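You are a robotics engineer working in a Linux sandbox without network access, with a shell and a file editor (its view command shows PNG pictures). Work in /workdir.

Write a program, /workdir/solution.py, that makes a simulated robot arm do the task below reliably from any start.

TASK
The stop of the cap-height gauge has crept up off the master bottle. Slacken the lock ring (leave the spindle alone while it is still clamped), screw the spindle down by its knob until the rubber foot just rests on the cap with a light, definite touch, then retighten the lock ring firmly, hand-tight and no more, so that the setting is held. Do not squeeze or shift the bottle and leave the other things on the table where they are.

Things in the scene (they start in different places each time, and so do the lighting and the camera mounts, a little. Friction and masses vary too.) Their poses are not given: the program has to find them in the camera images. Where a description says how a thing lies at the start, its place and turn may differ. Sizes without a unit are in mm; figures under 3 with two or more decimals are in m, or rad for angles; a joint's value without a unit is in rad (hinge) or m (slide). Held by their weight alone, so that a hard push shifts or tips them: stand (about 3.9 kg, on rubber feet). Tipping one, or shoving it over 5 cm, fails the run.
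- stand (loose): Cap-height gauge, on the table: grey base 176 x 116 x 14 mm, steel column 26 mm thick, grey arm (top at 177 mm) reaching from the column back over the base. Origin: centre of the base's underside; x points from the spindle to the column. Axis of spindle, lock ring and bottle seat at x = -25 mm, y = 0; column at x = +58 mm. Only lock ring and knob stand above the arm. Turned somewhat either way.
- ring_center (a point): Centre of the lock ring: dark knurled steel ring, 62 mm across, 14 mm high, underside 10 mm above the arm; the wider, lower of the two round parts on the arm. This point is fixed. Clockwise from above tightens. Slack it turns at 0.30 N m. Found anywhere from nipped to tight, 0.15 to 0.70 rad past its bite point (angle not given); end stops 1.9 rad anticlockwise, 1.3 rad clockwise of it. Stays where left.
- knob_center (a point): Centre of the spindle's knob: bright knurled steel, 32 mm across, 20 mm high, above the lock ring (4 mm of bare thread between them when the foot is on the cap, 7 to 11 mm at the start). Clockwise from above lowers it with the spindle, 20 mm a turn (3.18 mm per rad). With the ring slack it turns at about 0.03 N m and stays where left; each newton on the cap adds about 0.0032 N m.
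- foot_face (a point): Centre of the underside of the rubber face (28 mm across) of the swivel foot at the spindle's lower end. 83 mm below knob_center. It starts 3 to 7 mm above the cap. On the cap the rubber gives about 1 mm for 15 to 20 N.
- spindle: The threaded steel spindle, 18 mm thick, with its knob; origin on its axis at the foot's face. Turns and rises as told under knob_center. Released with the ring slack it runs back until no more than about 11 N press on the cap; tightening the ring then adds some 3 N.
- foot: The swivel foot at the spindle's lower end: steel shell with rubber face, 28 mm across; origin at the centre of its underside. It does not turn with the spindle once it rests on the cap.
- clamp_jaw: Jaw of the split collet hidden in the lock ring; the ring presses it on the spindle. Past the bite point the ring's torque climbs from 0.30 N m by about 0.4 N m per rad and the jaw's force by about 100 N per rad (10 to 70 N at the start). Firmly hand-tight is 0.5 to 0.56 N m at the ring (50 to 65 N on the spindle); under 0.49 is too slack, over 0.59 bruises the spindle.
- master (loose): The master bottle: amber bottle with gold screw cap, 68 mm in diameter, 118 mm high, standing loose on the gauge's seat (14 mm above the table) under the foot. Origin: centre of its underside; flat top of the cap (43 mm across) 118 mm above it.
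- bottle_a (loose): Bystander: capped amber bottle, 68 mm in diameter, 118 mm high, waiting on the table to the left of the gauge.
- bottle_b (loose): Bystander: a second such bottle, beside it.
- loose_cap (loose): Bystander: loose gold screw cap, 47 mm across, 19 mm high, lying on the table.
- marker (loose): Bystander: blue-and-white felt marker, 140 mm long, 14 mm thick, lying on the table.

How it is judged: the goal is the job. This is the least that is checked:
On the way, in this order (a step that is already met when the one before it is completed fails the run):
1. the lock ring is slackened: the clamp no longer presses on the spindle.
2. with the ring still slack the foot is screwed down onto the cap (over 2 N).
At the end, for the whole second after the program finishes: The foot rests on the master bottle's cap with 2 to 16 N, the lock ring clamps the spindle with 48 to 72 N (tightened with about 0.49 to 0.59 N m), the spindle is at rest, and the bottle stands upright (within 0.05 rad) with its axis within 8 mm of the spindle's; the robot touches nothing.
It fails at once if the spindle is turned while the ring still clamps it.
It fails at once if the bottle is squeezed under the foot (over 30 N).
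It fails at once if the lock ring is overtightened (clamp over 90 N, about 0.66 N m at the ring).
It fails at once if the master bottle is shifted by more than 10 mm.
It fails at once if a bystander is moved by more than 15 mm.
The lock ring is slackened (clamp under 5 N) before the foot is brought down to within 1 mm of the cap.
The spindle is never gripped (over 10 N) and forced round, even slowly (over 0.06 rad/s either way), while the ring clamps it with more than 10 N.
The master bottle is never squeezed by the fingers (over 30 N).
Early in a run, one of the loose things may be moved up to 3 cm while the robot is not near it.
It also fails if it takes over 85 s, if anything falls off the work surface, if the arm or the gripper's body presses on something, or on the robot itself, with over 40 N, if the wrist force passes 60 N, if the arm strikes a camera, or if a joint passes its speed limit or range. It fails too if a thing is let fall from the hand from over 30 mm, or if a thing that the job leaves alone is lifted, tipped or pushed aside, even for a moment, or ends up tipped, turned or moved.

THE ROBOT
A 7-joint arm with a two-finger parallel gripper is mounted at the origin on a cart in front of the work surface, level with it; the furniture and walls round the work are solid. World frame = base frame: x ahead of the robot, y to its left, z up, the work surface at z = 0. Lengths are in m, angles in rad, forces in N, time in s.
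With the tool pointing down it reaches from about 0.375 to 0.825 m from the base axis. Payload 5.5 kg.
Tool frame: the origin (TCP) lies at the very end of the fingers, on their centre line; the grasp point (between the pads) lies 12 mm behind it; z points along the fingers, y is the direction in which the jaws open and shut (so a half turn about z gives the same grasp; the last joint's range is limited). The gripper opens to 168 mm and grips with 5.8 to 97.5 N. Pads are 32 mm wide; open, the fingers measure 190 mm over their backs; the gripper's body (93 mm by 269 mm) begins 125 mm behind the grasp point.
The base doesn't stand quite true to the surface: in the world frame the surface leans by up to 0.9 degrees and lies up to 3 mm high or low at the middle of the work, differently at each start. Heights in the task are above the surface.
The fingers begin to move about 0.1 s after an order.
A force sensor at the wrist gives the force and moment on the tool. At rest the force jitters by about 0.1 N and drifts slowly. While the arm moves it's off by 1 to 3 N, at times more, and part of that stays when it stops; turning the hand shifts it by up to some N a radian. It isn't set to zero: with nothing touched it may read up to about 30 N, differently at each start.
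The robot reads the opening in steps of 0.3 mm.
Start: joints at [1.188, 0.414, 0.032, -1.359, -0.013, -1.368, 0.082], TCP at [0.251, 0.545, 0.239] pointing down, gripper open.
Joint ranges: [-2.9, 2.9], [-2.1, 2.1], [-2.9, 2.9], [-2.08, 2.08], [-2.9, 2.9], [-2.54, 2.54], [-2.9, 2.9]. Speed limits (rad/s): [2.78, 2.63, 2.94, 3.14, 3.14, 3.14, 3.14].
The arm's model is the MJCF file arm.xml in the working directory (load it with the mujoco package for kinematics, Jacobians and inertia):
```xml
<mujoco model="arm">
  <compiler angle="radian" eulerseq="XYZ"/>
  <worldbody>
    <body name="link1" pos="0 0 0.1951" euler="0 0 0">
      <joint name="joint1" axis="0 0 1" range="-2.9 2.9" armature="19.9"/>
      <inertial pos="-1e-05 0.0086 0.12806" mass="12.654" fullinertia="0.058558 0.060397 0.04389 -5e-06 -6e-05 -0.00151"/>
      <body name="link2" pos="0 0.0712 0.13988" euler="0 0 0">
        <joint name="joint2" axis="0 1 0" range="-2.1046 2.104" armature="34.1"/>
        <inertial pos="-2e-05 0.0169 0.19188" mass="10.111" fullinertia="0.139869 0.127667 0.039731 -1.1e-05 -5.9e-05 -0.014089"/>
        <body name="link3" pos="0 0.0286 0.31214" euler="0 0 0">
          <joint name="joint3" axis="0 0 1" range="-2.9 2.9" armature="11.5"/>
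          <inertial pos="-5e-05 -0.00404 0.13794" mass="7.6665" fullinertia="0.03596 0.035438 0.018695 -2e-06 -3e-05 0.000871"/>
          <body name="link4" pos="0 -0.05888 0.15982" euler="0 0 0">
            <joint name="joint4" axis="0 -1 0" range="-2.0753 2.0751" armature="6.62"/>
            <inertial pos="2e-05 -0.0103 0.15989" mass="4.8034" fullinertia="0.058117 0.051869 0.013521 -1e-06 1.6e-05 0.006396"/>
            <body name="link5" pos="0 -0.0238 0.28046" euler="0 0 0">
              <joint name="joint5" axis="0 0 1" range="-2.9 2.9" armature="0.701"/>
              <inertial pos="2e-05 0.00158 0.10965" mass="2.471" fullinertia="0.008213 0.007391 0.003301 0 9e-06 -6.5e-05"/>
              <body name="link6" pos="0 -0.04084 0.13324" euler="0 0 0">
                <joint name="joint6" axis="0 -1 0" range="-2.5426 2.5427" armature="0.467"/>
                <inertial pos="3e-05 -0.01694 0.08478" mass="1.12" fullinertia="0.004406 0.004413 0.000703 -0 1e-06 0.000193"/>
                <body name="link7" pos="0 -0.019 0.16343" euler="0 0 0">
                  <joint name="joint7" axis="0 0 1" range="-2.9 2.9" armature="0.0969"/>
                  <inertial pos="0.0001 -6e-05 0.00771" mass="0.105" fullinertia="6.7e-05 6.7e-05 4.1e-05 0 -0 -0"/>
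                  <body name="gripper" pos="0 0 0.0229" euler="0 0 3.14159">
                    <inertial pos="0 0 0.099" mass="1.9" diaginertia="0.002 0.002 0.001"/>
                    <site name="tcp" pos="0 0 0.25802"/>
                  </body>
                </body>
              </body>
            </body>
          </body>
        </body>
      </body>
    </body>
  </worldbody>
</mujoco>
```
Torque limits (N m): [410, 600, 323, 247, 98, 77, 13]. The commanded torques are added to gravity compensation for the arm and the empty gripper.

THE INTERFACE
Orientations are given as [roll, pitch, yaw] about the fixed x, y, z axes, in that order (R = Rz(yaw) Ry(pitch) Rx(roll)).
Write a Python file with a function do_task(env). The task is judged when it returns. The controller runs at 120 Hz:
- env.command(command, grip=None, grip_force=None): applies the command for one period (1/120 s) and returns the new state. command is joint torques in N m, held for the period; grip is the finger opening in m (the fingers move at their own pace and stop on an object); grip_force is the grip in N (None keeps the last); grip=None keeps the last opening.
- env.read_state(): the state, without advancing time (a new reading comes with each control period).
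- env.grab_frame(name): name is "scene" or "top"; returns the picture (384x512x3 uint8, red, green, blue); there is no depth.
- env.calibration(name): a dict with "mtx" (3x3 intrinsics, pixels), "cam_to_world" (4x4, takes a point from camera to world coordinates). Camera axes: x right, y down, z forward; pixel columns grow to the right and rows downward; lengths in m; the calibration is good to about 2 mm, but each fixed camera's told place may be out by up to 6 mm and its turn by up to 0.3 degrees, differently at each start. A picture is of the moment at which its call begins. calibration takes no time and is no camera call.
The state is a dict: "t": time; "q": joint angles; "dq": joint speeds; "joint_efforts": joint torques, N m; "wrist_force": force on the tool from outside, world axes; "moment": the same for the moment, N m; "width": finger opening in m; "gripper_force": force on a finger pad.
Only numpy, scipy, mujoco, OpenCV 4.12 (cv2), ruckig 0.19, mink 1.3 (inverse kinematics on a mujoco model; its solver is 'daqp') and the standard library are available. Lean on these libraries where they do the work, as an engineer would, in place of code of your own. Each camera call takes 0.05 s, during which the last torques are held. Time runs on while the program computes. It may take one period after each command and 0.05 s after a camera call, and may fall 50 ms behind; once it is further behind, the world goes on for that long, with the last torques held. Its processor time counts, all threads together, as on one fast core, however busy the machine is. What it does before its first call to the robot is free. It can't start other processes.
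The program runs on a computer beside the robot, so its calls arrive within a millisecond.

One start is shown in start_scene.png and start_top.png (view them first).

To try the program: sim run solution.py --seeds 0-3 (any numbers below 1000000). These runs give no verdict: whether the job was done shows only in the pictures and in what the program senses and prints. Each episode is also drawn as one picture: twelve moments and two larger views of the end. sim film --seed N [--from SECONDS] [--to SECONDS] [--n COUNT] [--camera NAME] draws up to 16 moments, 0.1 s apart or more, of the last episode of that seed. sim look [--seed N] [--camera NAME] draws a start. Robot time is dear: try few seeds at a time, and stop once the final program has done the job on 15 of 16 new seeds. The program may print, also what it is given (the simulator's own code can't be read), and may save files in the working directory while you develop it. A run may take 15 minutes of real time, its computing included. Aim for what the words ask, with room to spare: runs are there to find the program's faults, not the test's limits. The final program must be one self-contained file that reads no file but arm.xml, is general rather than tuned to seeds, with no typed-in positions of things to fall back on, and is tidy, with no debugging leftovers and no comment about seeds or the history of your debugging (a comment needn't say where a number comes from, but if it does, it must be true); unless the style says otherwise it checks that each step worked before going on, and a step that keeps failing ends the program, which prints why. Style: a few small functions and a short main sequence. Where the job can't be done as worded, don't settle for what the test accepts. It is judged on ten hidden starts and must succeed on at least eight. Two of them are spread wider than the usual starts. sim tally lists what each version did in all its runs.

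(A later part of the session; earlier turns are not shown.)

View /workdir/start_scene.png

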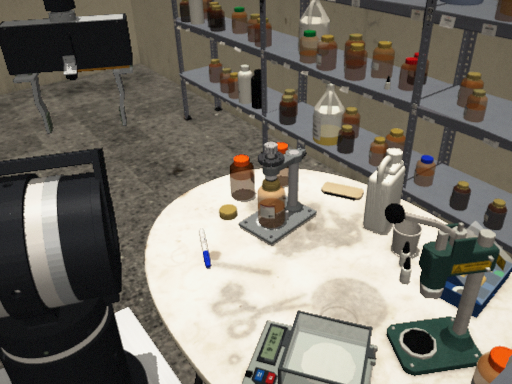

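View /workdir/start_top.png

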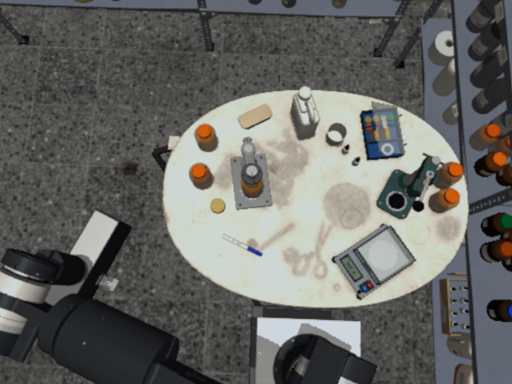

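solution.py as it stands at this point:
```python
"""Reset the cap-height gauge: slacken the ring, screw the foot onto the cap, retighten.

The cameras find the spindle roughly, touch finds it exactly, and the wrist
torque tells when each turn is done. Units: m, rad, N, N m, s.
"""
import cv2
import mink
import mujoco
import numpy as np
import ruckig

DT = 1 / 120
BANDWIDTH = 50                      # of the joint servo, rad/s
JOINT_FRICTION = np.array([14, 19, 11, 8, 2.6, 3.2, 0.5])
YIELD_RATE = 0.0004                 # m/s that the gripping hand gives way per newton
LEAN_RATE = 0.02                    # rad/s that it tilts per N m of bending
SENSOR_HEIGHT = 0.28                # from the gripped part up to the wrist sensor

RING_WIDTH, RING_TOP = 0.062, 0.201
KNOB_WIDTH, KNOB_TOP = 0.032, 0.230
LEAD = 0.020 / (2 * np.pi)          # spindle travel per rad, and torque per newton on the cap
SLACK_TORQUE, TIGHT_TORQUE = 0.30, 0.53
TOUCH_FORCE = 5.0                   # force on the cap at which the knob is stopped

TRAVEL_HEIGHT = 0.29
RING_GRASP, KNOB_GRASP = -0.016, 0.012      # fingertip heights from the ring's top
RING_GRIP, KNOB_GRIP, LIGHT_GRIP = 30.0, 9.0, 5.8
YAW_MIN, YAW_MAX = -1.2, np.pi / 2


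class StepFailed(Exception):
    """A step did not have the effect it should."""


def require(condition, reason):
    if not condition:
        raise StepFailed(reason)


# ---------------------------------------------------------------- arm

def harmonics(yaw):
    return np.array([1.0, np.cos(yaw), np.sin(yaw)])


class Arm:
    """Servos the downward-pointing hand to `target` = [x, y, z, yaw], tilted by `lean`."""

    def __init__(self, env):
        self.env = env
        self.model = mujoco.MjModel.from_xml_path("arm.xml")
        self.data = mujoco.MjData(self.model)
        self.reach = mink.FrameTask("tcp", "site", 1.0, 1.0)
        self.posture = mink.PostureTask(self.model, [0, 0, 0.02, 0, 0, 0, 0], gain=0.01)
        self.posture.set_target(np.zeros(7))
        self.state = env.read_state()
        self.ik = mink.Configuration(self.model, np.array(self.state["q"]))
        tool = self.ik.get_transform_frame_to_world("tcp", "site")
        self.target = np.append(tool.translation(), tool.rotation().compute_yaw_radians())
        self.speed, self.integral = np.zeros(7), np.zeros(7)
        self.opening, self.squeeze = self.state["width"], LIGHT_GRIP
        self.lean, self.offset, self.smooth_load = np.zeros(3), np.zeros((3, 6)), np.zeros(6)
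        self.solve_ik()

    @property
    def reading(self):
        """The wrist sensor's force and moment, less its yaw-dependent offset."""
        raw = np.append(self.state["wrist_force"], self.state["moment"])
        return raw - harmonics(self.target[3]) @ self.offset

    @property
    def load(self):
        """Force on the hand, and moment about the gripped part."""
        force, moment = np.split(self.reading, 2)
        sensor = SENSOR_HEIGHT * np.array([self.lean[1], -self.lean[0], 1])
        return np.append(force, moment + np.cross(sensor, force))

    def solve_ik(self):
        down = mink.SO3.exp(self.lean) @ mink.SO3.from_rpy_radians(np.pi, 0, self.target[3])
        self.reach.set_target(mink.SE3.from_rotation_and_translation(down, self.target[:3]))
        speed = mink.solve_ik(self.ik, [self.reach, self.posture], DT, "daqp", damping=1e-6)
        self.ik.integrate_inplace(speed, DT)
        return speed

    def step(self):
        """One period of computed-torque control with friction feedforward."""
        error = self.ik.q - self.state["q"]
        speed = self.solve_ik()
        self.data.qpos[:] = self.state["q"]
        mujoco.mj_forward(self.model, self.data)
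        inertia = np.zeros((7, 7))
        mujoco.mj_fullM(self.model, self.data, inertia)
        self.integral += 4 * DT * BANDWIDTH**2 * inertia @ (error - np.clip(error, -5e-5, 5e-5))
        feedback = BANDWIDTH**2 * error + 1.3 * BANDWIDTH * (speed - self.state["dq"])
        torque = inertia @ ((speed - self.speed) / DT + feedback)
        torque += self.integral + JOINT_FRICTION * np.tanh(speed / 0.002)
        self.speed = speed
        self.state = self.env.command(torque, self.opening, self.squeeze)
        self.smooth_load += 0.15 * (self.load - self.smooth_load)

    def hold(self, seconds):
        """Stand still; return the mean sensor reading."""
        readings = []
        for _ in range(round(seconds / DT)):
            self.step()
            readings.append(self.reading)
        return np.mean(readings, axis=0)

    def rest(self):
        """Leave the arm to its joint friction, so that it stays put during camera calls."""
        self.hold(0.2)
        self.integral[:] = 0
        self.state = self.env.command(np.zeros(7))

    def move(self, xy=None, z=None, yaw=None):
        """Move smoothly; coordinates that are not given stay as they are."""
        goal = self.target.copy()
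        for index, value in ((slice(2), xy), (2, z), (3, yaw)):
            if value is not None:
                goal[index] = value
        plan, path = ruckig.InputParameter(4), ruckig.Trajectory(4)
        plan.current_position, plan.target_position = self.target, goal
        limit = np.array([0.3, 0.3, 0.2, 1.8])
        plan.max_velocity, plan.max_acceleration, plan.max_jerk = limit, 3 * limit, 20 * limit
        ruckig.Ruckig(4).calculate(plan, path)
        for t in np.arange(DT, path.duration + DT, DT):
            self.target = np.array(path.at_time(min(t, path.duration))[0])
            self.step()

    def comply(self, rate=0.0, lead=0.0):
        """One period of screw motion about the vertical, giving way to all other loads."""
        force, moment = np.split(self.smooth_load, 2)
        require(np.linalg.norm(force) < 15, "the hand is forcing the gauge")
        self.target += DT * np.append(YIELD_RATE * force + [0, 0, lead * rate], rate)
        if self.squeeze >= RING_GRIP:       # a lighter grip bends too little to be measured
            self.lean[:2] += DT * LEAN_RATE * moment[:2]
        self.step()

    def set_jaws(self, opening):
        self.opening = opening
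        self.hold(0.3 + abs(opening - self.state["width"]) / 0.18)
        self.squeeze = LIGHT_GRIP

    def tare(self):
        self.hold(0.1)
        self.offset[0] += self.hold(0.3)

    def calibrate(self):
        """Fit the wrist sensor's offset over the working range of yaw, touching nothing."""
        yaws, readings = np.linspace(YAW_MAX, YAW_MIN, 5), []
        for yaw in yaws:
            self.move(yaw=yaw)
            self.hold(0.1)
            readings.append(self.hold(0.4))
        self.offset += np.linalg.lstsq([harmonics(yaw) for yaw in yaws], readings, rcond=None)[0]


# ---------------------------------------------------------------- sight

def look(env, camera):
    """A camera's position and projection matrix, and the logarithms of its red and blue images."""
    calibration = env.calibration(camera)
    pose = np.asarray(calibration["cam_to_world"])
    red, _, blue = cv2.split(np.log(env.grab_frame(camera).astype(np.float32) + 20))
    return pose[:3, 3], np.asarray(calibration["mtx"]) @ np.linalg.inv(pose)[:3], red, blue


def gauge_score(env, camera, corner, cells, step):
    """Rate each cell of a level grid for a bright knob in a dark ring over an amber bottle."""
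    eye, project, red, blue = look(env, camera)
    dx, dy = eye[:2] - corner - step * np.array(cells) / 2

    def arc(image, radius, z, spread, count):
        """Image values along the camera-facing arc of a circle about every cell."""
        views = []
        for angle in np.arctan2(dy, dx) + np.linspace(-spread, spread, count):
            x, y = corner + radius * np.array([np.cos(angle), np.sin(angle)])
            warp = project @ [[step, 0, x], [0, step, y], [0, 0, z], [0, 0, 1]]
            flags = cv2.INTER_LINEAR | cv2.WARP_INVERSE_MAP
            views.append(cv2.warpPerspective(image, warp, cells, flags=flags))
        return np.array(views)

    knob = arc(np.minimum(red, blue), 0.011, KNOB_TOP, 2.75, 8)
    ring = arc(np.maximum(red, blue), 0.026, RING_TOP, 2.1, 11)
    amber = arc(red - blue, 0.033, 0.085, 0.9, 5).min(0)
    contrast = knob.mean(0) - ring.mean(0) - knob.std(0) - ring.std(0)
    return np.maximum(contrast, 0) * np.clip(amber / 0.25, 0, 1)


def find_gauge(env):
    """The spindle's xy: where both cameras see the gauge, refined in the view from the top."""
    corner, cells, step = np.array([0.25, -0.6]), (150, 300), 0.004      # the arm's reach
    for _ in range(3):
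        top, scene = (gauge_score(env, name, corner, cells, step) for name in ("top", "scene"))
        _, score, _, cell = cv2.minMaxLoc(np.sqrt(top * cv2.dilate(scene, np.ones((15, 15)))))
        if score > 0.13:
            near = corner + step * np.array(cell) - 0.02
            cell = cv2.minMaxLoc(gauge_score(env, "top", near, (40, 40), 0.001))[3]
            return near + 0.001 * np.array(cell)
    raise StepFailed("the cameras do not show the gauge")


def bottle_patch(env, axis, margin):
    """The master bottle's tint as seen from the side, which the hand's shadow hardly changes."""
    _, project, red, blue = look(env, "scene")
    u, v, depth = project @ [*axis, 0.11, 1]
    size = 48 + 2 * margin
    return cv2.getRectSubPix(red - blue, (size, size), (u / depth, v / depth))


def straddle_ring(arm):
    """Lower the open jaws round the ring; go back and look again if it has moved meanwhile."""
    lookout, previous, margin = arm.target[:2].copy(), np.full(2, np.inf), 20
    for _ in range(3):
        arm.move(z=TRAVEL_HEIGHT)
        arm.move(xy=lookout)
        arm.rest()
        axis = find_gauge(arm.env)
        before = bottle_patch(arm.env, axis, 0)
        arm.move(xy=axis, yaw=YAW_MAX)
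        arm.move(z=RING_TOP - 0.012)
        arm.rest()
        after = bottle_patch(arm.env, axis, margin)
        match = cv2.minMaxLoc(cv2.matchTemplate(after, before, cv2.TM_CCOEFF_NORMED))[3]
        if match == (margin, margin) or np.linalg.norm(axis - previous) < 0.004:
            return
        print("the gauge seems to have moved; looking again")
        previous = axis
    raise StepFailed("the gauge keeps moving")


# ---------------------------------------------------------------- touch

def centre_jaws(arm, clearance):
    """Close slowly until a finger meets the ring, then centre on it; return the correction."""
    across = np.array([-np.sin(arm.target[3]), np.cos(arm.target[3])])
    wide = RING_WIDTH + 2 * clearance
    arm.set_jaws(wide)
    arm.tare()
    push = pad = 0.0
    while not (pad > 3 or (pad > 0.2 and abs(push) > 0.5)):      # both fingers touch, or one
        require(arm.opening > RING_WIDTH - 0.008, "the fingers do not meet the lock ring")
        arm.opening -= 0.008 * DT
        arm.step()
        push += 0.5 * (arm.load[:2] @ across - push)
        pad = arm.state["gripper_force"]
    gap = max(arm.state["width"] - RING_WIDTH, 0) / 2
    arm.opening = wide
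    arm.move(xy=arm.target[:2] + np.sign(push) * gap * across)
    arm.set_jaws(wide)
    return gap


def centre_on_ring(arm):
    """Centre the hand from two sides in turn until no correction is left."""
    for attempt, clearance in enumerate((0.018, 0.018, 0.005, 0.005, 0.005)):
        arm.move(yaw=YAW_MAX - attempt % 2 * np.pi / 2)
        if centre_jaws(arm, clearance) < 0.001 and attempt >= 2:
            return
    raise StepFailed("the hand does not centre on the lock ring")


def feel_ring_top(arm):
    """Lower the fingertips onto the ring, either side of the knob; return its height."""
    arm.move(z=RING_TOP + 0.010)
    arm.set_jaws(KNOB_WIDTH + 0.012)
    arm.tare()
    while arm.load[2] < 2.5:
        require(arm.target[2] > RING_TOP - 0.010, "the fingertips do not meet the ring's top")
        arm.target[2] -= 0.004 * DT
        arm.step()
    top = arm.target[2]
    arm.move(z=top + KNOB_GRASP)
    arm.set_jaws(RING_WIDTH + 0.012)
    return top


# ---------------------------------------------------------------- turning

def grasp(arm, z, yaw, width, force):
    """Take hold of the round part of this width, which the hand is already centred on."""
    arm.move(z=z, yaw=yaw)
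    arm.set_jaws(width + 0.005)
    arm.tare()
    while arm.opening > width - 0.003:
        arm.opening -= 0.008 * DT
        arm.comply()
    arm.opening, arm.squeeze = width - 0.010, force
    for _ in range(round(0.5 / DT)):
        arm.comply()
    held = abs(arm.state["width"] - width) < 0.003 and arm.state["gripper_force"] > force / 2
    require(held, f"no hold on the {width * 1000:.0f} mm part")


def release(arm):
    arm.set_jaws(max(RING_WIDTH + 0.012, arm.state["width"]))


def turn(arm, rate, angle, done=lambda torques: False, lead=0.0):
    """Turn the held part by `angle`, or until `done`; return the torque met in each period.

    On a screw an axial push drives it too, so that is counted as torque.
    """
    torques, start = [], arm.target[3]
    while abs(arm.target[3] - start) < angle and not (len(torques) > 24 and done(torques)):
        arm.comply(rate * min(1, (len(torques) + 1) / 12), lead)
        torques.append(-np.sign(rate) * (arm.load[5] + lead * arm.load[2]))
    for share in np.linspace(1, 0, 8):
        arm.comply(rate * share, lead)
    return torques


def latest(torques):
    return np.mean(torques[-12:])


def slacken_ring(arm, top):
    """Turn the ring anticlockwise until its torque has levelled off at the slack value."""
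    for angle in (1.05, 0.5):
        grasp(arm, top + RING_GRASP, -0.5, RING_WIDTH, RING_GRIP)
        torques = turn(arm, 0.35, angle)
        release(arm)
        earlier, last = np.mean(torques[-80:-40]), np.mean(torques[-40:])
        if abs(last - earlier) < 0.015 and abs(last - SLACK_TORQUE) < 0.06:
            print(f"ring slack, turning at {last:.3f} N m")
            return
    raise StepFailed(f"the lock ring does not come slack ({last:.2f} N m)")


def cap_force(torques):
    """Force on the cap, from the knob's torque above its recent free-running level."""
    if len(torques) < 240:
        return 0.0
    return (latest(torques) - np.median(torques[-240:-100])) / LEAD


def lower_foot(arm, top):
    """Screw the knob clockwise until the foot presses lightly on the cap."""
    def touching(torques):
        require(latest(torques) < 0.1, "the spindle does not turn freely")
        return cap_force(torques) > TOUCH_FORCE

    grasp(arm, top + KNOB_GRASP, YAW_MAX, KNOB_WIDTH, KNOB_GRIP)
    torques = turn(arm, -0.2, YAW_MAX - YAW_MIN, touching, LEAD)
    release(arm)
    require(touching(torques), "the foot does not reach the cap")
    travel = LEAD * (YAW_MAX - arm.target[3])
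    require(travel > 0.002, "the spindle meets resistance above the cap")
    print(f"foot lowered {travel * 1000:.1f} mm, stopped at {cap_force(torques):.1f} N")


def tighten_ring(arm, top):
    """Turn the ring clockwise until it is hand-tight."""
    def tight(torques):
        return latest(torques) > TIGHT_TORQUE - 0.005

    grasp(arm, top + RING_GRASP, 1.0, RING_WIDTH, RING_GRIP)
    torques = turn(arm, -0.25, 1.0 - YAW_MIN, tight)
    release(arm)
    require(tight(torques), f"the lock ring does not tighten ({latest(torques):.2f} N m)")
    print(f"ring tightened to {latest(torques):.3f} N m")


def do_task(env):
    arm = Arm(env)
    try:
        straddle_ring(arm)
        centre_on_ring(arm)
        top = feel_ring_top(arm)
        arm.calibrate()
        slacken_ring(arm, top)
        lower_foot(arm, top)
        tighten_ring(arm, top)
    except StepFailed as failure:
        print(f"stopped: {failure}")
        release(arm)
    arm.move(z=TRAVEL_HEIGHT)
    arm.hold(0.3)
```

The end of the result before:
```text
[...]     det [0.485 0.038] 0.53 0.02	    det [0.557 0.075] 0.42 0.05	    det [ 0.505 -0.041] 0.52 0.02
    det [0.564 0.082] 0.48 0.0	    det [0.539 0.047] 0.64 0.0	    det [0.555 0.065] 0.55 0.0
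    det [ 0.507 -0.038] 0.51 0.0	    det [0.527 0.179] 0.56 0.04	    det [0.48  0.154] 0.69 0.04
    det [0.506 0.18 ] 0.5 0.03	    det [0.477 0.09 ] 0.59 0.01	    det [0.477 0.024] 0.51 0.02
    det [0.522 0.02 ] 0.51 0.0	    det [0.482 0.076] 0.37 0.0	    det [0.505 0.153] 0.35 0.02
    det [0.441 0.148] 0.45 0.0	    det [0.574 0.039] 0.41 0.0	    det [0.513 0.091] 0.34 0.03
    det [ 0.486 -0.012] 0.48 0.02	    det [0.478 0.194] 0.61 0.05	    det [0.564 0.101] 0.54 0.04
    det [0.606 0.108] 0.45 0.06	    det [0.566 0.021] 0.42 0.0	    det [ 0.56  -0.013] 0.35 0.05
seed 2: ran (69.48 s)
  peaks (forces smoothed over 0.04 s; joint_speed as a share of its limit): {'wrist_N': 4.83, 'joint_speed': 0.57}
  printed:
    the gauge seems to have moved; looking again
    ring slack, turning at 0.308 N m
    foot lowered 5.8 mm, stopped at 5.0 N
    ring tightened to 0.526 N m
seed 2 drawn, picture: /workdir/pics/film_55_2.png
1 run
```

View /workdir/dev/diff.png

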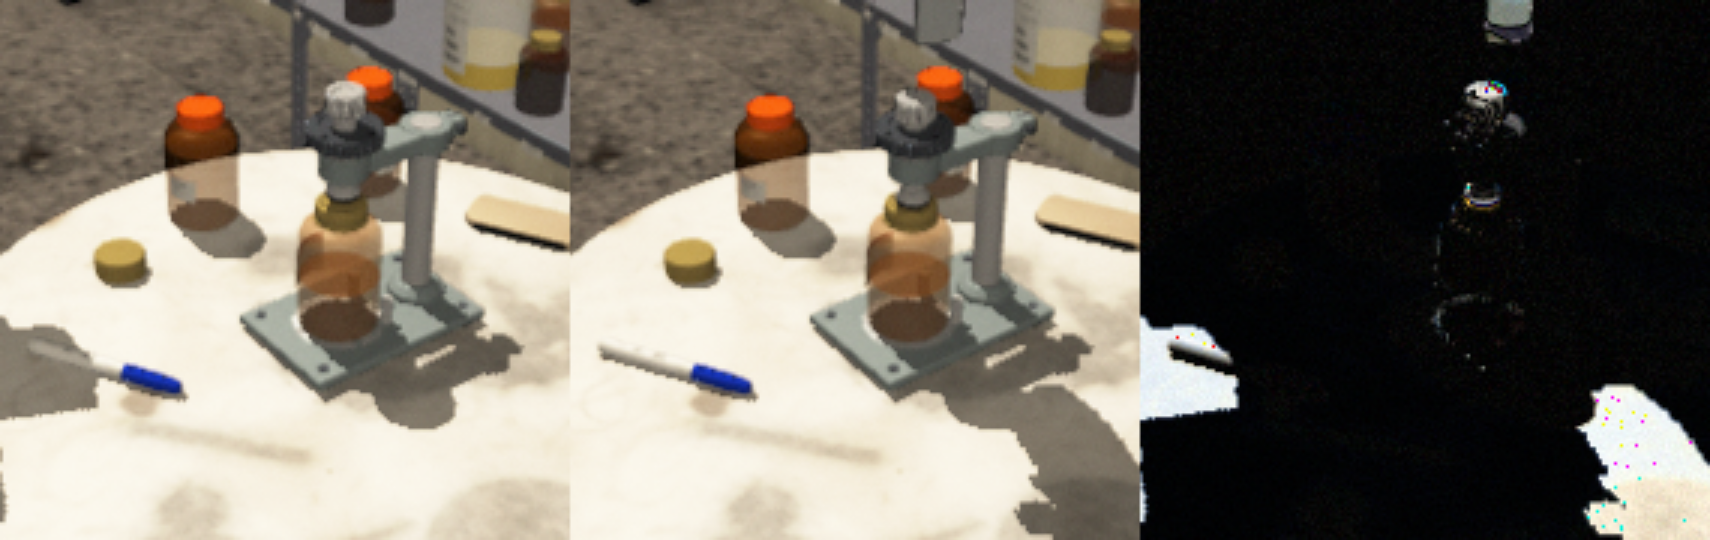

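```bash
cd /workdir; sim run solution.py --seeds 1000-1007 | grep -v printed
```

```bash
cd /workdir; sed -n 1,160p solution.py; wc -l solution.py
```

```text
seed 1000: ran (60.72 s, 0.12 s of it while the program computed)
  peaks (forces smoothed over 0.04 s; joint_speed as a share of its limit): {'wrist_N': 15.68, 'joint_speed': 0.57}
    ring slack, turning at 0.304 N m
    foot lowered 4.7 mm, stopped at 5.3 N
    ring tightened to 0.525 N m
seed 1001: ran (65.61 s)
  peaks (forces smoothed over 0.04 s; joint_speed as a share of its limit): {'wrist_N': 7.81, 'joint_speed': 0.57}
    ring slack, turning at 0.308 N m
    foot lowered 6.3 mm, stopped at 5.1 N
    ring tightened to 0.525 N m
seed 1002: ran (58.65 s, 0.08 s of it while the program computed)
  peaks (forces smoothed over 0.04 s; joint_speed as a share of its limit): {'wrist_N': 5.73, 'joint_speed': 0.57}
    ring slack, turning at 0.308 N m
    foot lowered 3.6 mm, stopped at 5.1 N
    ring tightened to 0.527 N m
seed 1003: ran (58.87 s)
  peaks (forces smoothed over 0.04 s; joint_speed as a share of its limit): {'wrist_N': 5.1, 'joint_speed': 0.57}
    ring slack, turning at 0.306 N m
    foot lowered 3.0 mm, stopped at 5.2 N
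    ring tightened to 0.526 N m
seed 1004: ran (61.55 s, 0.08 s of it while the program computed)
  peaks (forces smoothed over 0.04 s; joint_speed as a share of its limit): {'wrist_N': 4.5, 'joint_speed': 0.57}
    ring slack, turning at 0.310 N m
    foot lowered 5.8 mm, stopped at 5.3 N
    ring tightened to 0.526 N m
seed 1005: ran (59.63 s)
  peaks (forces smoothed over 0.04 s; joint_speed as a share of its limit): {'wrist_N': 4.42, 'joint_speed': 0.57}
    ring slack, turning at 0.305 N m
    foot lowered 4.1 mm, stopped at 5.0 N
    ring tightened to 0.526 N m
seed 1006: ran (61.69 s, 0.08 s of it while the program computed)
  peaks (forces smoothed over 0.04 s; joint_speed as a share of its limit): {'wrist_N': 4.79, 'joint_speed': 0.57}
    ring slack, turning at 0.314 N m
    foot lowered 4.3 mm, stopped at 5.2 N
    ring tightened to 0.525 N m
seed 1007: ran (63.98 s, 0.06 s of it while the program computed)
  peaks (forces smoothed over 0.04 s; joint_speed as a share of its limit): {'wrist_N': 7.95, 'joint_speed': 0.57}
    ring slack, turning at 0.305 N m
    foot lowered 5.5 mm, stopped at 5.4 N
    ring tightened to 0.525 N m
seed 1000 drawn, picture: /workdir/pics/film_63_1000.png
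seed 1001 drawn, picture: /workdir/pics/film_63_1001.png
seed 1002 drawn, picture: /workdir/pics/film_63_1002.png
seed 1003 drawn, picture: /workdir/pics/film_63_1003.png
seed 1004 drawn, picture: /workdir/pics/film_63_1004.png
seed 1005 drawn, picture: /workdir/pics/film_63_1005.png
seed 1006 drawn, picture: /workdir/pics/film_63_1006.png
seed 1007 drawn, picture: /workdir/pics/film_63_1007.png
8 run
```

```text
"""Reset the cap-height gauge: slacken the ring, screw the foot onto the cap, retighten.

The cameras find the spindle roughly, touch finds it exactly, and the wrist
torque tells when each turn is done. Units: m, rad, N, N m, s.
"""
import cv2
import mink
import mujoco
import numpy as np
import ruckig

DT = 1 / 120
BANDWIDTH = 50                      # of the joint servo, rad/s
JOINT_FRICTION = np.array([14, 19, 11, 8, 2.6, 3.2, 0.5])
YIELD_RATE = 0.0004                 # m/s that the gripping hand gives way per newton
LEAN_RATE = 0.02                    # rad/s that it tilts per N m of bending
SENSOR_HEIGHT = 0.28                # from the gripped part up to the wrist sensor

RING_WIDTH, RING_TOP = 0.062, 0.201
KNOB_WIDTH, KNOB_TOP = 0.032, 0.230
LEAD = 0.020 / (2 * np.pi)          # spindle travel per rad, and torque per newton on the cap
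SLACK_TORQUE, TIGHT_TORQUE = 0.30, 0.53
TOUCH_FORCE = 5.0                   # force on the cap at which the knob is stopped

TRAVEL_HEIGHT = 0.29
RING_GRASP, KNOB_GRASP = -0.016, 0.012      # fingertip heights from the ring's top
RING_GRIP, KNOB_GRIP, LIGHT_GRIP = 30.0, 9.0, 5.8
YAW_MIN, YAW_MAX = -1.2, np.pi / 2


class StepFailed(Exception):
    """A step did not have the effect it should."""


def require(condition, reason):
    if not condition:
        raise StepFailed(reason)


# ---------------------------------------------------------------- arm

def harmonics(yaw):
    return np.array([1.0, np.cos(yaw), np.sin(yaw)])


class Arm:
    """Servos the downward-pointing hand to `target` = [x, y, z, yaw], tilted by `lean`."""

    def __init__(self, env):
        self.env = env
        self.model = mujoco.MjModel.from_xml_path("arm.xml")
        self.data = mujoco.MjData(self.model)
        self.reach = mink.FrameTask("tcp", "site", 1.0, 1.0)
        self.posture = mink.PostureTask(self.model, [0, 0, 0.02, 0, 0, 0, 0], gain=0.01)
        self.posture.set_target(np.zeros(7))
        self.state = env.read_state()
        self.ik = mink.Configuration(self.model, np.array(self.state["q"]))
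        tool = self.ik.get_transform_frame_to_world("tcp", "site")
        self.target = np.append(tool.translation(), tool.rotation().compute_yaw_radians())
        self.speed, self.integral = np.zeros(7), np.zeros(7)
        self.opening, self.squeeze = self.state["width"], LIGHT_GRIP
        self.lean, self.offset, self.smooth_load = np.zeros(3), np.zeros((3, 6)), np.zeros(6)
        self.solve_ik()

    @property
    def reading(self):
        """The wrist sensor's force and moment, less its yaw-dependent offset."""
        raw = np.append(self.state["wrist_force"], self.state["moment"])
        return raw - harmonics(self.target[3]) @ self.offset

    @property
    def load(self):
        """Force on the hand, and moment about the gripped part."""
        force, moment = np.split(self.reading, 2)
        sensor = SENSOR_HEIGHT * np.array([self.lean[1], -self.lean[0], 1])
        return np.append(force, moment + np.cross(sensor, force))

    def solve_ik(self):
        down = mink.SO3.exp(self.lean) @ mink.SO3.from_rpy_radians(np.pi, 0, self.target[3])
        self.reach.set_target(mink.SE3.from_rotation_and_translation(down, self.target[:3]))
        speed = mink.solve_ik(self.ik, [self.reach, self.posture], DT, "daqp", damping=1e-6)
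        self.ik.integrate_inplace(speed, DT)
        return speed

    def step(self):
        """One period of computed-torque control with friction feedforward."""
        error = self.ik.q - self.state["q"]
        speed = self.solve_ik()
        self.data.qpos[:] = self.state["q"]
        mujoco.mj_forward(self.model, self.data)
        inertia = np.zeros((7, 7))
        mujoco.mj_fullM(self.model, self.data, inertia)
        self.integral += 4 * DT * BANDWIDTH**2 * inertia @ (error - np.clip(error, -5e-5, 5e-5))
        feedback = BANDWIDTH**2 * error + 1.3 * BANDWIDTH * (speed - self.state["dq"])
        torque = inertia @ ((speed - self.speed) / DT + feedback)
        torque += self.integral + JOINT_FRICTION * np.tanh(speed / 0.002)
        self.speed = speed
        self.state = self.env.command(torque, self.opening, self.squeeze)
        self.smooth_load += 0.15 * (self.load - self.smooth_load)

    def hold(self, seconds):
        """Stand still; return the mean sensor reading."""
        readings = []
        for _ in range(round(seconds / DT)):
            self.step()
            readings.append(self.reading)
        return np.mean(readings, axis=0)

    def rest(self):
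        """Leave the arm to its joint friction, so that it stays put during camera calls."""
        self.hold(0.2)
        self.integral[:] = 0
        self.state = self.env.command(np.zeros(7))

    def move(self, xy=None, z=None, yaw=None):
        """Move smoothly; coordinates that are not given stay as they are."""
        goal = self.target.copy()
        for index, value in ((slice(2), xy), (2, z), (3, yaw)):
            if value is not None:
                goal[index] = value
        plan, path = ruckig.InputParameter(4), ruckig.Trajectory(4)
        plan.current_position, plan.target_position = self.target, goal
        limit = np.array([0.3, 0.3, 0.2, 1.8])
        plan.max_velocity, plan.max_acceleration, plan.max_jerk = limit, 3 * limit, 20 * limit
        ruckig.Ruckig(4).calculate(plan, path)
        for t in np.arange(DT, path.duration + DT, DT):
            self.target = np.array(path.at_time(min(t, path.duration))[0])
            self.step()

    def comply(self, rate=0.0, lead=0.0):
        """One period of screw motion about the vertical, giving way to all other loads."""
        force, moment = np.split(self.smooth_load, 2)
        require(np.linalg.norm(force) < 15, "the hand is forcing the gauge")
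        self.target += DT * np.append(YIELD_RATE * force + [0, 0, lead * rate], rate)
        if self.squeeze >= RING_GRIP:       # a lighter grip bends too little to be measured
            self.lean[:2] += DT * LEAN_RATE * moment[:2]
        self.step()

    def set_jaws(self, opening):
        self.opening = opening
        self.hold(0.3 + abs(opening - self.state["width"]) / 0.18)
        self.squeeze = LIGHT_GRIP

    def tare(self):
        self.hold(0.1)
        self.offset[0] += self.hold(0.3)

    def calibrate(self):
        """Fit the wrist sensor's offset over the working range of yaw, touching nothing."""
        yaws, readings = np.linspace(YAW_MAX, YAW_MIN, 5), []
        for yaw in yaws:
            self.move(yaw=yaw)
            self.hold(0.1)
            readings.append(self.hold(0.4))
        self.offset += np.linalg.lstsq([harmonics(yaw) for yaw in yaws], readings, rcond=None)[0]


# ---------------------------------------------------------------- sight

def look(env, camera):
378 solution.py
```

```bash
cd /workdir; cat > dev/light.py <<'E'

import time as _t, sys as _s, gc as _g
_A=np.zeros((12000,6));_n=[0];_ph=[];_st=Arm.step;_do=do_task;_gc=[]
_g.callbacks.append(lambda p,i:_gc.append(_t.process_time()))
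def _step(self):
    _st(self);f=_s._getframe(1);_ph.append(f.f_back.f_code.co_name+'/'+f.f_code.co_name)
    _A[_n[0]]=[self.state['t'],_t.process_time(),_t.thread_time(),*self.state['wrist_force']];_n[0]+=1
Arm.step=_step
def do_task(env):
    _do(env);A=_A[:_n[0]];d=np.diff(A,axis=0)
    print('cpu/step',np.median(d[:,1]),d[:,1].mean(),d[:,2].mean(),'gc',len(_gc)//2,np.diff(_gc)[::2].max() if _gc else 0)
    print('gaps',[(A[i,0].item(),d[i,:3].round(3).tolist(),_ph[i]) for i in np.flatnonzero((d[:,0]>.01)|(d[:,1]>.02))])
    F=np.linalg.norm(A[:,3:]-np.median(A[:,3:],0),axis=1)
    for _ in range(3):
        i=F.argmax();print(' peak',A[i,0],(A[i,3:]-np.median(A[:,3:],0)).round(1),_ph[i]);F[max(0,i-60):i+60]=0
E
cat solution.py dev/light.py > dev/t5.py; sim run dev/t5.py --seeds 1000-1001;  sim run dev/t5.py --seeds 1007
```

View /workdir/pics/film_63_1000.png

```text
seed 1000: ran (60.56 s)
  peaks (forces smoothed over 0.04 s; joint_speed as a share of its limit): {'wrist_N': 6.58, 'joint_speed': 0.57}
  printed:
    ring slack, turning at 0.307 N m
    foot lowered 4.7 mm, stopped at 5.0 N
    ring tightened to 0.525 N m
    cpu/step 0.0009311109999996514 0.0008882571123198643 0.0008882547389092965 gc 2 0.0
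    gaps [(0.9583, [0.217, 0.034, 0.034], 'rest/hold'), (4.2917, [0.067, 0.005, 0.005], 'rest/hold')]
     peak 57.3167 [-4.  -1.5 -7.5] turn/comply
     peak 36.9083 [3.2 0.5 5.8] turn/comply
     peak 51.9583 [ 5.4 -2.2 -0.1] grasp/comply
seed 1001: ran (65.61 s)
  peaks (forces smoothed over 0.04 s; joint_speed as a share of its limit): {'wrist_N': 7.81, 'joint_speed': 0.57}
  printed:
    ring slack, turning at 0.308 N m
    foot lowered 6.3 mm, stopped at 5.1 N
    ring tightened to 0.525 N m
    cpu/step 0.00039537049999999185 0.0004359576447162936 0.00043590297397188963 gc 2 0.0
    gaps [(0.9583, [0.217, 0.032, 0.032], 'rest/hold'), (4.675, [0.067, 0.004, 0.004], 'rest/hold')]
     peak 55.4583 [-7.   2.6  3.2] grasp/comply
     peak 60.25 [ 1.  -0.8  5.1] turn/comply
     peak 62.275 [-1.  -0.2  5. ] turn/comply
seed 1000 drawn, picture: /workdir/pics/film_65_1000.png
seed 1001 drawn, picture: /workdir/pics/film_65_1001.png
2 run
seed 1007: ran (63.98 s)
  peaks (forces smoothed over 0.04 s; joint_speed as a share of its limit): {'wrist_N': 4.44, 'joint_speed': 0.57}
  printed:
    ring slack, turning at 0.300 N m
    foot lowered 5.5 mm, stopped at 5.1 N
    ring tightened to 0.526 N m
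    cpu/step 0.0009426010000002094 0.0009104686629723595 0.000910439918013086 gc 2 0.0
    gaps [(0.9583, [0.217, 0.031, 0.031], 'rest/hold'), (3.825, [0.067, 0.005, 0.005], 'rest/hold')]
     peak 53.5417 [ 4.8 -1.   1.2] grasp/comply
     peak 9.2167 [ 4.7  0.6 -0.5] centre_jaws/move
     peak 34.05 [1.7 2.7 3.4] grasp/comply
seed 1007 drawn, picture: /workdir/pics/film_66_1007.png
1 run
```

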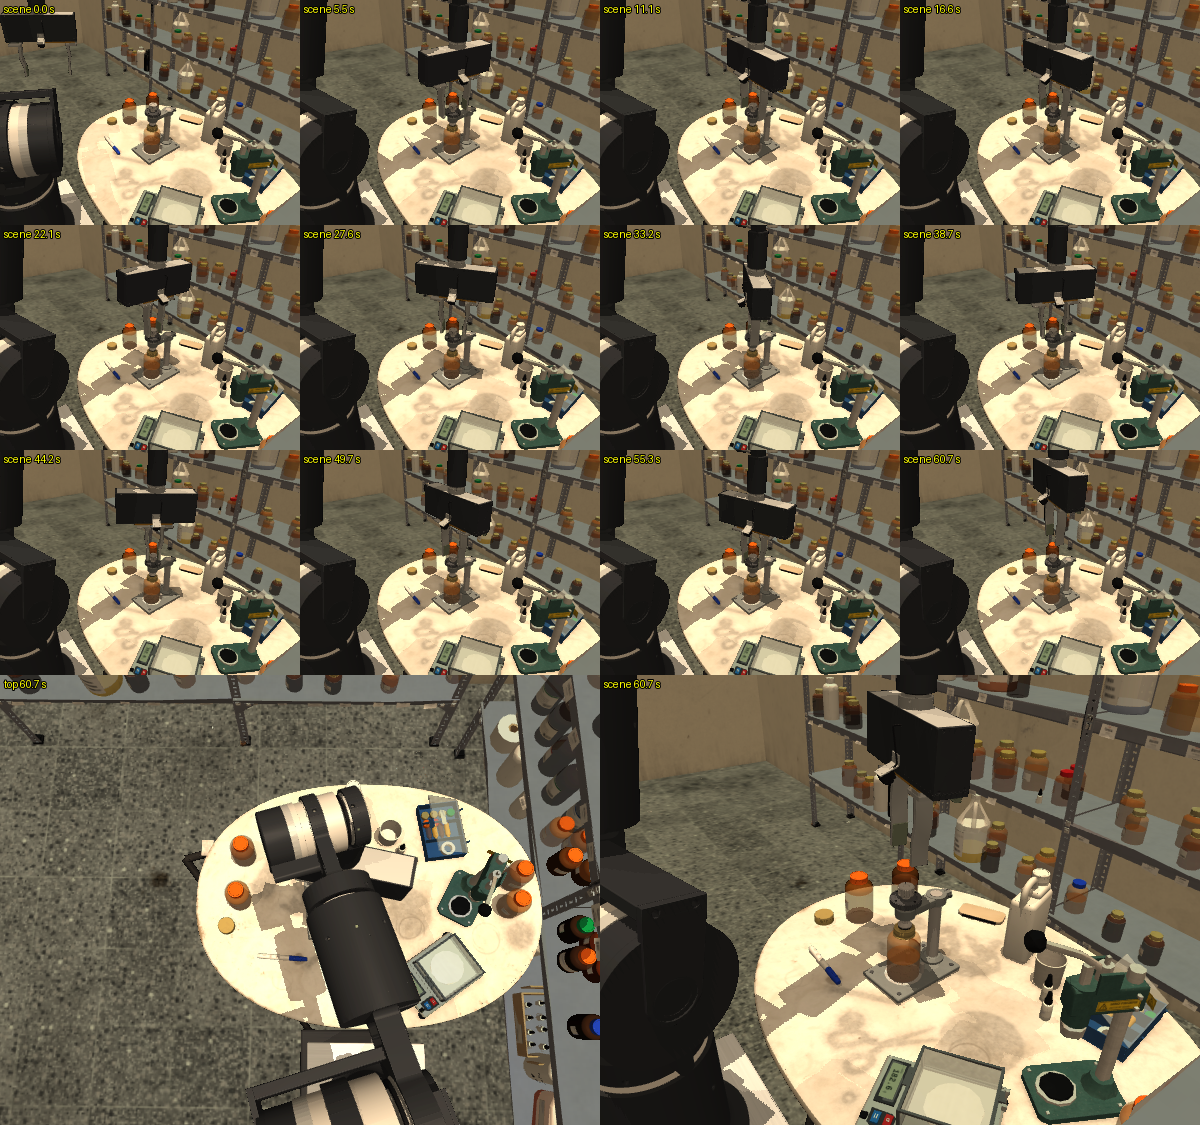

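```bash
cd /workdir; python3 - <<'E'
s=open('solution.py').read()
def R(a,b):
    global s
    assert s.count(a)==1,a
    s=s.replace(a,b)
R('''        error = self.ik.q - self.state["q"]
        speed = self.solve_ik()
''','''        speed = self.solve_ik()
        if self.elapsed > 1.5 * DT:         # the target's leap over missed periods is no speed
            speed = self.speed
        error = np.clip(self.ik.q - speed * DT - self.state["q"], -0.01, 0.01)
''')
R('''        self.speed = speed
        self.state = self.env.command(torque, self.opening, self.squeeze)
''','''        self.speed, began = speed, self.state["t"]
        self.state = self.env.command(torque, self.opening, self.squeeze)
        self.elapsed = round((self.state["t"] - began) / DT) * DT
''')
R("        self.state = env.read_state()\n","        self.state, self.elapsed = env.read_state(), DT\n")
R('''        for t in np.arange(DT, path.duration + DT, DT):
''','''        self.hold(2 * DT)                   # catch up with the clock before starting
        t = 0.0
        while t < path.duration:
            t += self.elapsed
''')
R("self.target += DT * np","self.target += self.elapsed * np")
R("< 15,","< 25,")
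R("return np.mean(torques[-12:])","return np.median(torques[-15:])")
open('solution.py','w').write(s)
E
cat solution.py - > dev/t6.py <<'E'
_do=do_task
class W:
    def __init__(s,e):s.e=e;s.grab_frame=e.grab_frame;s.read_state=e.read_state;s.calibration=e.calibration;s.n=100;s.last=None
    def command(s,*a):
        s.n+=1
        if s.n%330==0:
            for _ in range(12):s.e.command(s.last)
        s.last=a[0];return s.e.command(*a)
def do_task(env):_do(W(env))
E
sim run dev/t6.py --seeds 1000-1002
```

```text
seed 1000: ran (61.59 s)
  peaks (forces smoothed over 0.04 s; joint_speed as a share of its limit): {'wrist_N': 20.07, 'joint_speed': 0.68}
  printed:
    ring slack, turning at 0.311 N m
    foot lowered 4.7 mm, stopped at 5.1 N
    ring tightened to 0.526 N m
seed 1001: ran (67.16 s)
  peaks (forces smoothed over 0.04 s; joint_speed as a share of its limit): {'wrist_N': 20.42, 'joint_speed': 0.57}
  printed:
    ring slack, turning at 0.308 N m
    foot lowered 6.3 mm, stopped at 5.0 N
    ring tightened to 0.526 N m
seed 1002: ran (60.01 s)
  peaks (forces smoothed over 0.04 s; joint_speed as a share of its limit): {'wrist_N': 20.57, 'joint_speed': 0.58}
  printed:
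    ring slack, turning at 0.307 N m
    foot lowered 3.6 mm, stopped at 5.2 N
    ring tightened to 0.525 N m
seed 1000 drawn, picture: /workdir/pics/film_69_1000.png
seed 1001 drawn, picture: /workdir/pics/film_69_1001.png
seed 1002 drawn, picture: /workdir/pics/film_69_1002.png
3 run
```

```bash
cd /workdir; (sim run solution.py --seeds 2000-2007; sim run solution.py --seeds 2008-2015) | grep -vE "printed|drawn" | sed 's/peaks (.*)://' ; sim tally | tail -8
python3 - <<'E'
import cv2,glob,numpy as np
T=[cv2.imread(glob.glob(f'pics/film_*_{s}.png')[0])[790:1080,740:1060] for s in range(2000,2016)]
cv2.imwrite('dev/ends.png',cv2.resize(np.vstack([np.hstack(T[i:i+4]) for i in range(0,16,4)]),None,fx=1.3,fy=1.3))
E
```

View /workdir/dev/ends.png

```text
seed 2000: ran (62.22 s)
   {'wrist_N': 4.84, 'joint_speed': 0.57}
    ring slack, turning at 0.307 N m
    foot lowered 4.8 mm, stopped at 5.0 N
    ring tightened to 0.525 N m
seed 2001: ran (64.23 s)
   {'wrist_N': 5.13, 'joint_speed': 0.57}
    ring slack, turning at 0.309 N m
    foot lowered 6.1 mm, stopped at 5.2 N
    ring tightened to 0.526 N m
seed 2002: ran (58.59 s)
   {'wrist_N': 6.08, 'joint_speed': 0.57}
    ring slack, turning at 0.308 N m
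    foot lowered 3.3 mm, stopped at 5.1 N
    ring tightened to 0.525 N m
seed 2003: ran (64.06 s)
   {'wrist_N': 4.66, 'joint_speed': 0.57}
    ring slack, turning at 0.308 N m
    foot lowered 5.8 mm, stopped at 5.0 N
    ring tightened to 0.525 N m
seed 2004: ran (63.6 s, 0.08 s of it while the program computed)
   {'wrist_N': 4.97, 'joint_speed': 0.6}
    ring slack, turning at 0.307 N m
    foot lowered 6.1 mm, stopped at 5.2 N
    ring tightened to 0.525 N m
seed 2005: ran (65.29 s)
   {'wrist_N': 5.33, 'joint_speed': 0.57}
    ring slack, turning at 0.310 N m
    foot lowered 7.0 mm, stopped at 5.0 N
    ring tightened to 0.525 N m
seed 2006: ran (57.93 s)
   {'wrist_N': 8.02, 'joint_speed': 0.57}
    ring slack, turning at 0.309 N m
    foot lowered 3.1 mm, stopped at 5.3 N
    ring tightened to 0.526 N m
seed 2007: ran (62.34 s, 0.08 s of it while the program computed)
   {'wrist_N': 8.21, 'joint_speed': 0.57}
    ring slack, turning at 0.305 N m
    foot lowered 4.3 mm, stopped at 5.3 N
    ring tightened to 0.525 N m
8 run
seed 2008: ran (65.75 s)
   {'wrist_N': 4.3, 'joint_speed': 0.57}
    ring slack, turning at 0.307 N m
    foot lowered 6.7 mm, stopped at 5.5 N
    ring tightened to 0.528 N m
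seed 2009: ran (60.71 s)
   {'wrist_N': 6.09, 'joint_speed': 0.57}
    ring slack, turning at 0.301 N m
    foot lowered 4.1 mm, stopped at 5.0 N
    ring tightened to 0.525 N m
seed 2010: ran (64.73 s, 0.07 s of it while the program computed)
   {'wrist_N': 4.84, 'joint_speed': 0.57}
    ring slack, turning at 0.304 N m
    foot lowered 6.2 mm, stopped at 5.1 N
    ring tightened to 0.526 N m
seed 2011: ran (66.85 s, 0.07 s of it while the program computed)
   {'wrist_N': 10.17, 'joint_speed': 0.57}
    ring slack, turning at 0.302 N m
    foot lowered 6.8 mm, stopped at 5.1 N
    ring tightened to 0.527 N m
seed 2012: ran (65.01 s)
   {'wrist_N': 5.52, 'joint_speed': 0.57}
    ring slack, turning at 0.310 N m
    foot lowered 6.6 mm, stopped at 5.5 N
    ring tightened to 0.527 N m
seed 2013: ran (58.78 s, 0.13 s of it while the program computed)
   {'wrist_N': 13.33, 'joint_speed': 0.57}
    ring slack, turning at 0.312 N m
    foot lowered 3.3 mm, stopped at 5.3 N
    ring tightened to 0.526 N m
seed 2014: ran (59.23 s)
   {'wrist_N': 5.79, 'joint_speed': 0.57}
    ring slack, turning at 0.311 N m
    foot lowered 4.3 mm, stopped at 5.2 N
    ring tightened to 0.526 N m
seed 2015: ran (63.18 s)
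   {'wrist_N': 4.66, 'joint_speed': 0.57}
    ring slack, turning at 0.308 N m
    foot lowered 5.8 mm, stopped at 5.4 N
    ring tightened to 0.525 N m
8 run
version 7, dev/t2.py: 1 runs, on seeds 1; peak wrist force 5 N, highest fall 0 mm, largest shift of a thing to be left alone 0 mm
version 8, dev/t2.py: 4 runs, on seeds 1-4; peak wrist force 6 N, highest fall 0 mm, largest shift of a thing to be left alone 0 mm
version 9, dev/t3.py: 24 runs, on seeds 20-43; peak wrist force 0 N, highest fall 0 mm, largest shift of a thing to be left alone 0 mm
version 10, dev/t4.py: 1 runs, on seeds 2; peak wrist force 5 N, highest fall 0 mm, largest shift of a thing to be left alone 0 mm
version 11, solution.py: 8 runs, on seeds 1000-1007; peak wrist force 16 N, highest fall 0 mm, largest shift of a thing to be left alone 0 mm
version 12, dev/t5.py: 3 runs, on seeds 1000-1001,1007; peak wrist force 8 N, highest fall 0 mm, largest shift of a thing to be left alone 0 mm
version 13, dev/t6.py: 3 runs, on seeds 1000-1002; peak wrist force 21 N, highest fall 0 mm, largest shift of a thing to be left alone 0 mm
version 14, solution.py as it stands: 16 runs, on seeds 2000-2015; peak wrist force 13 N, highest fall 0 mm, largest shift of a thing to be left alone 0 mm
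```

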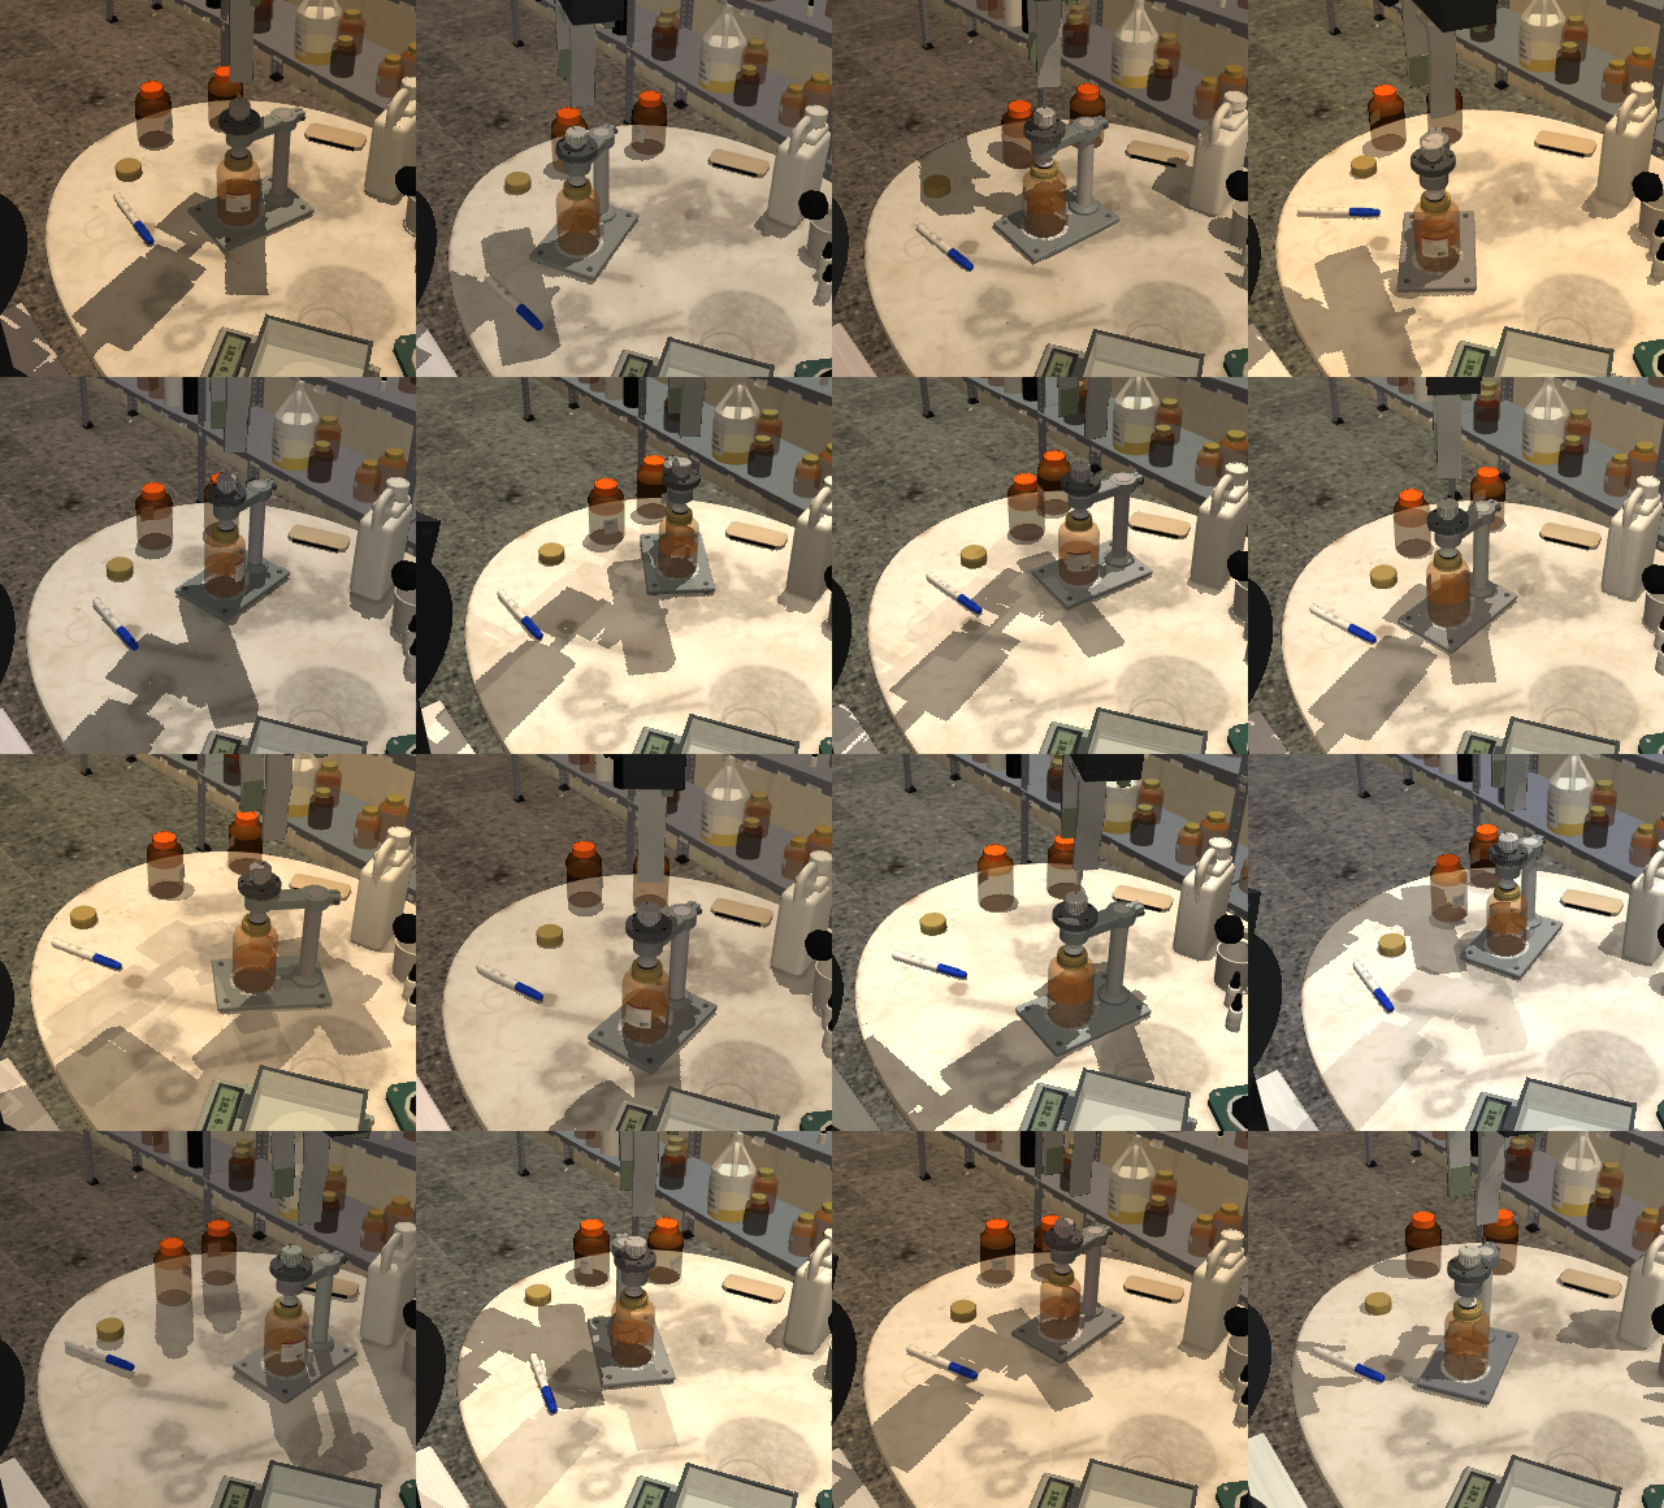

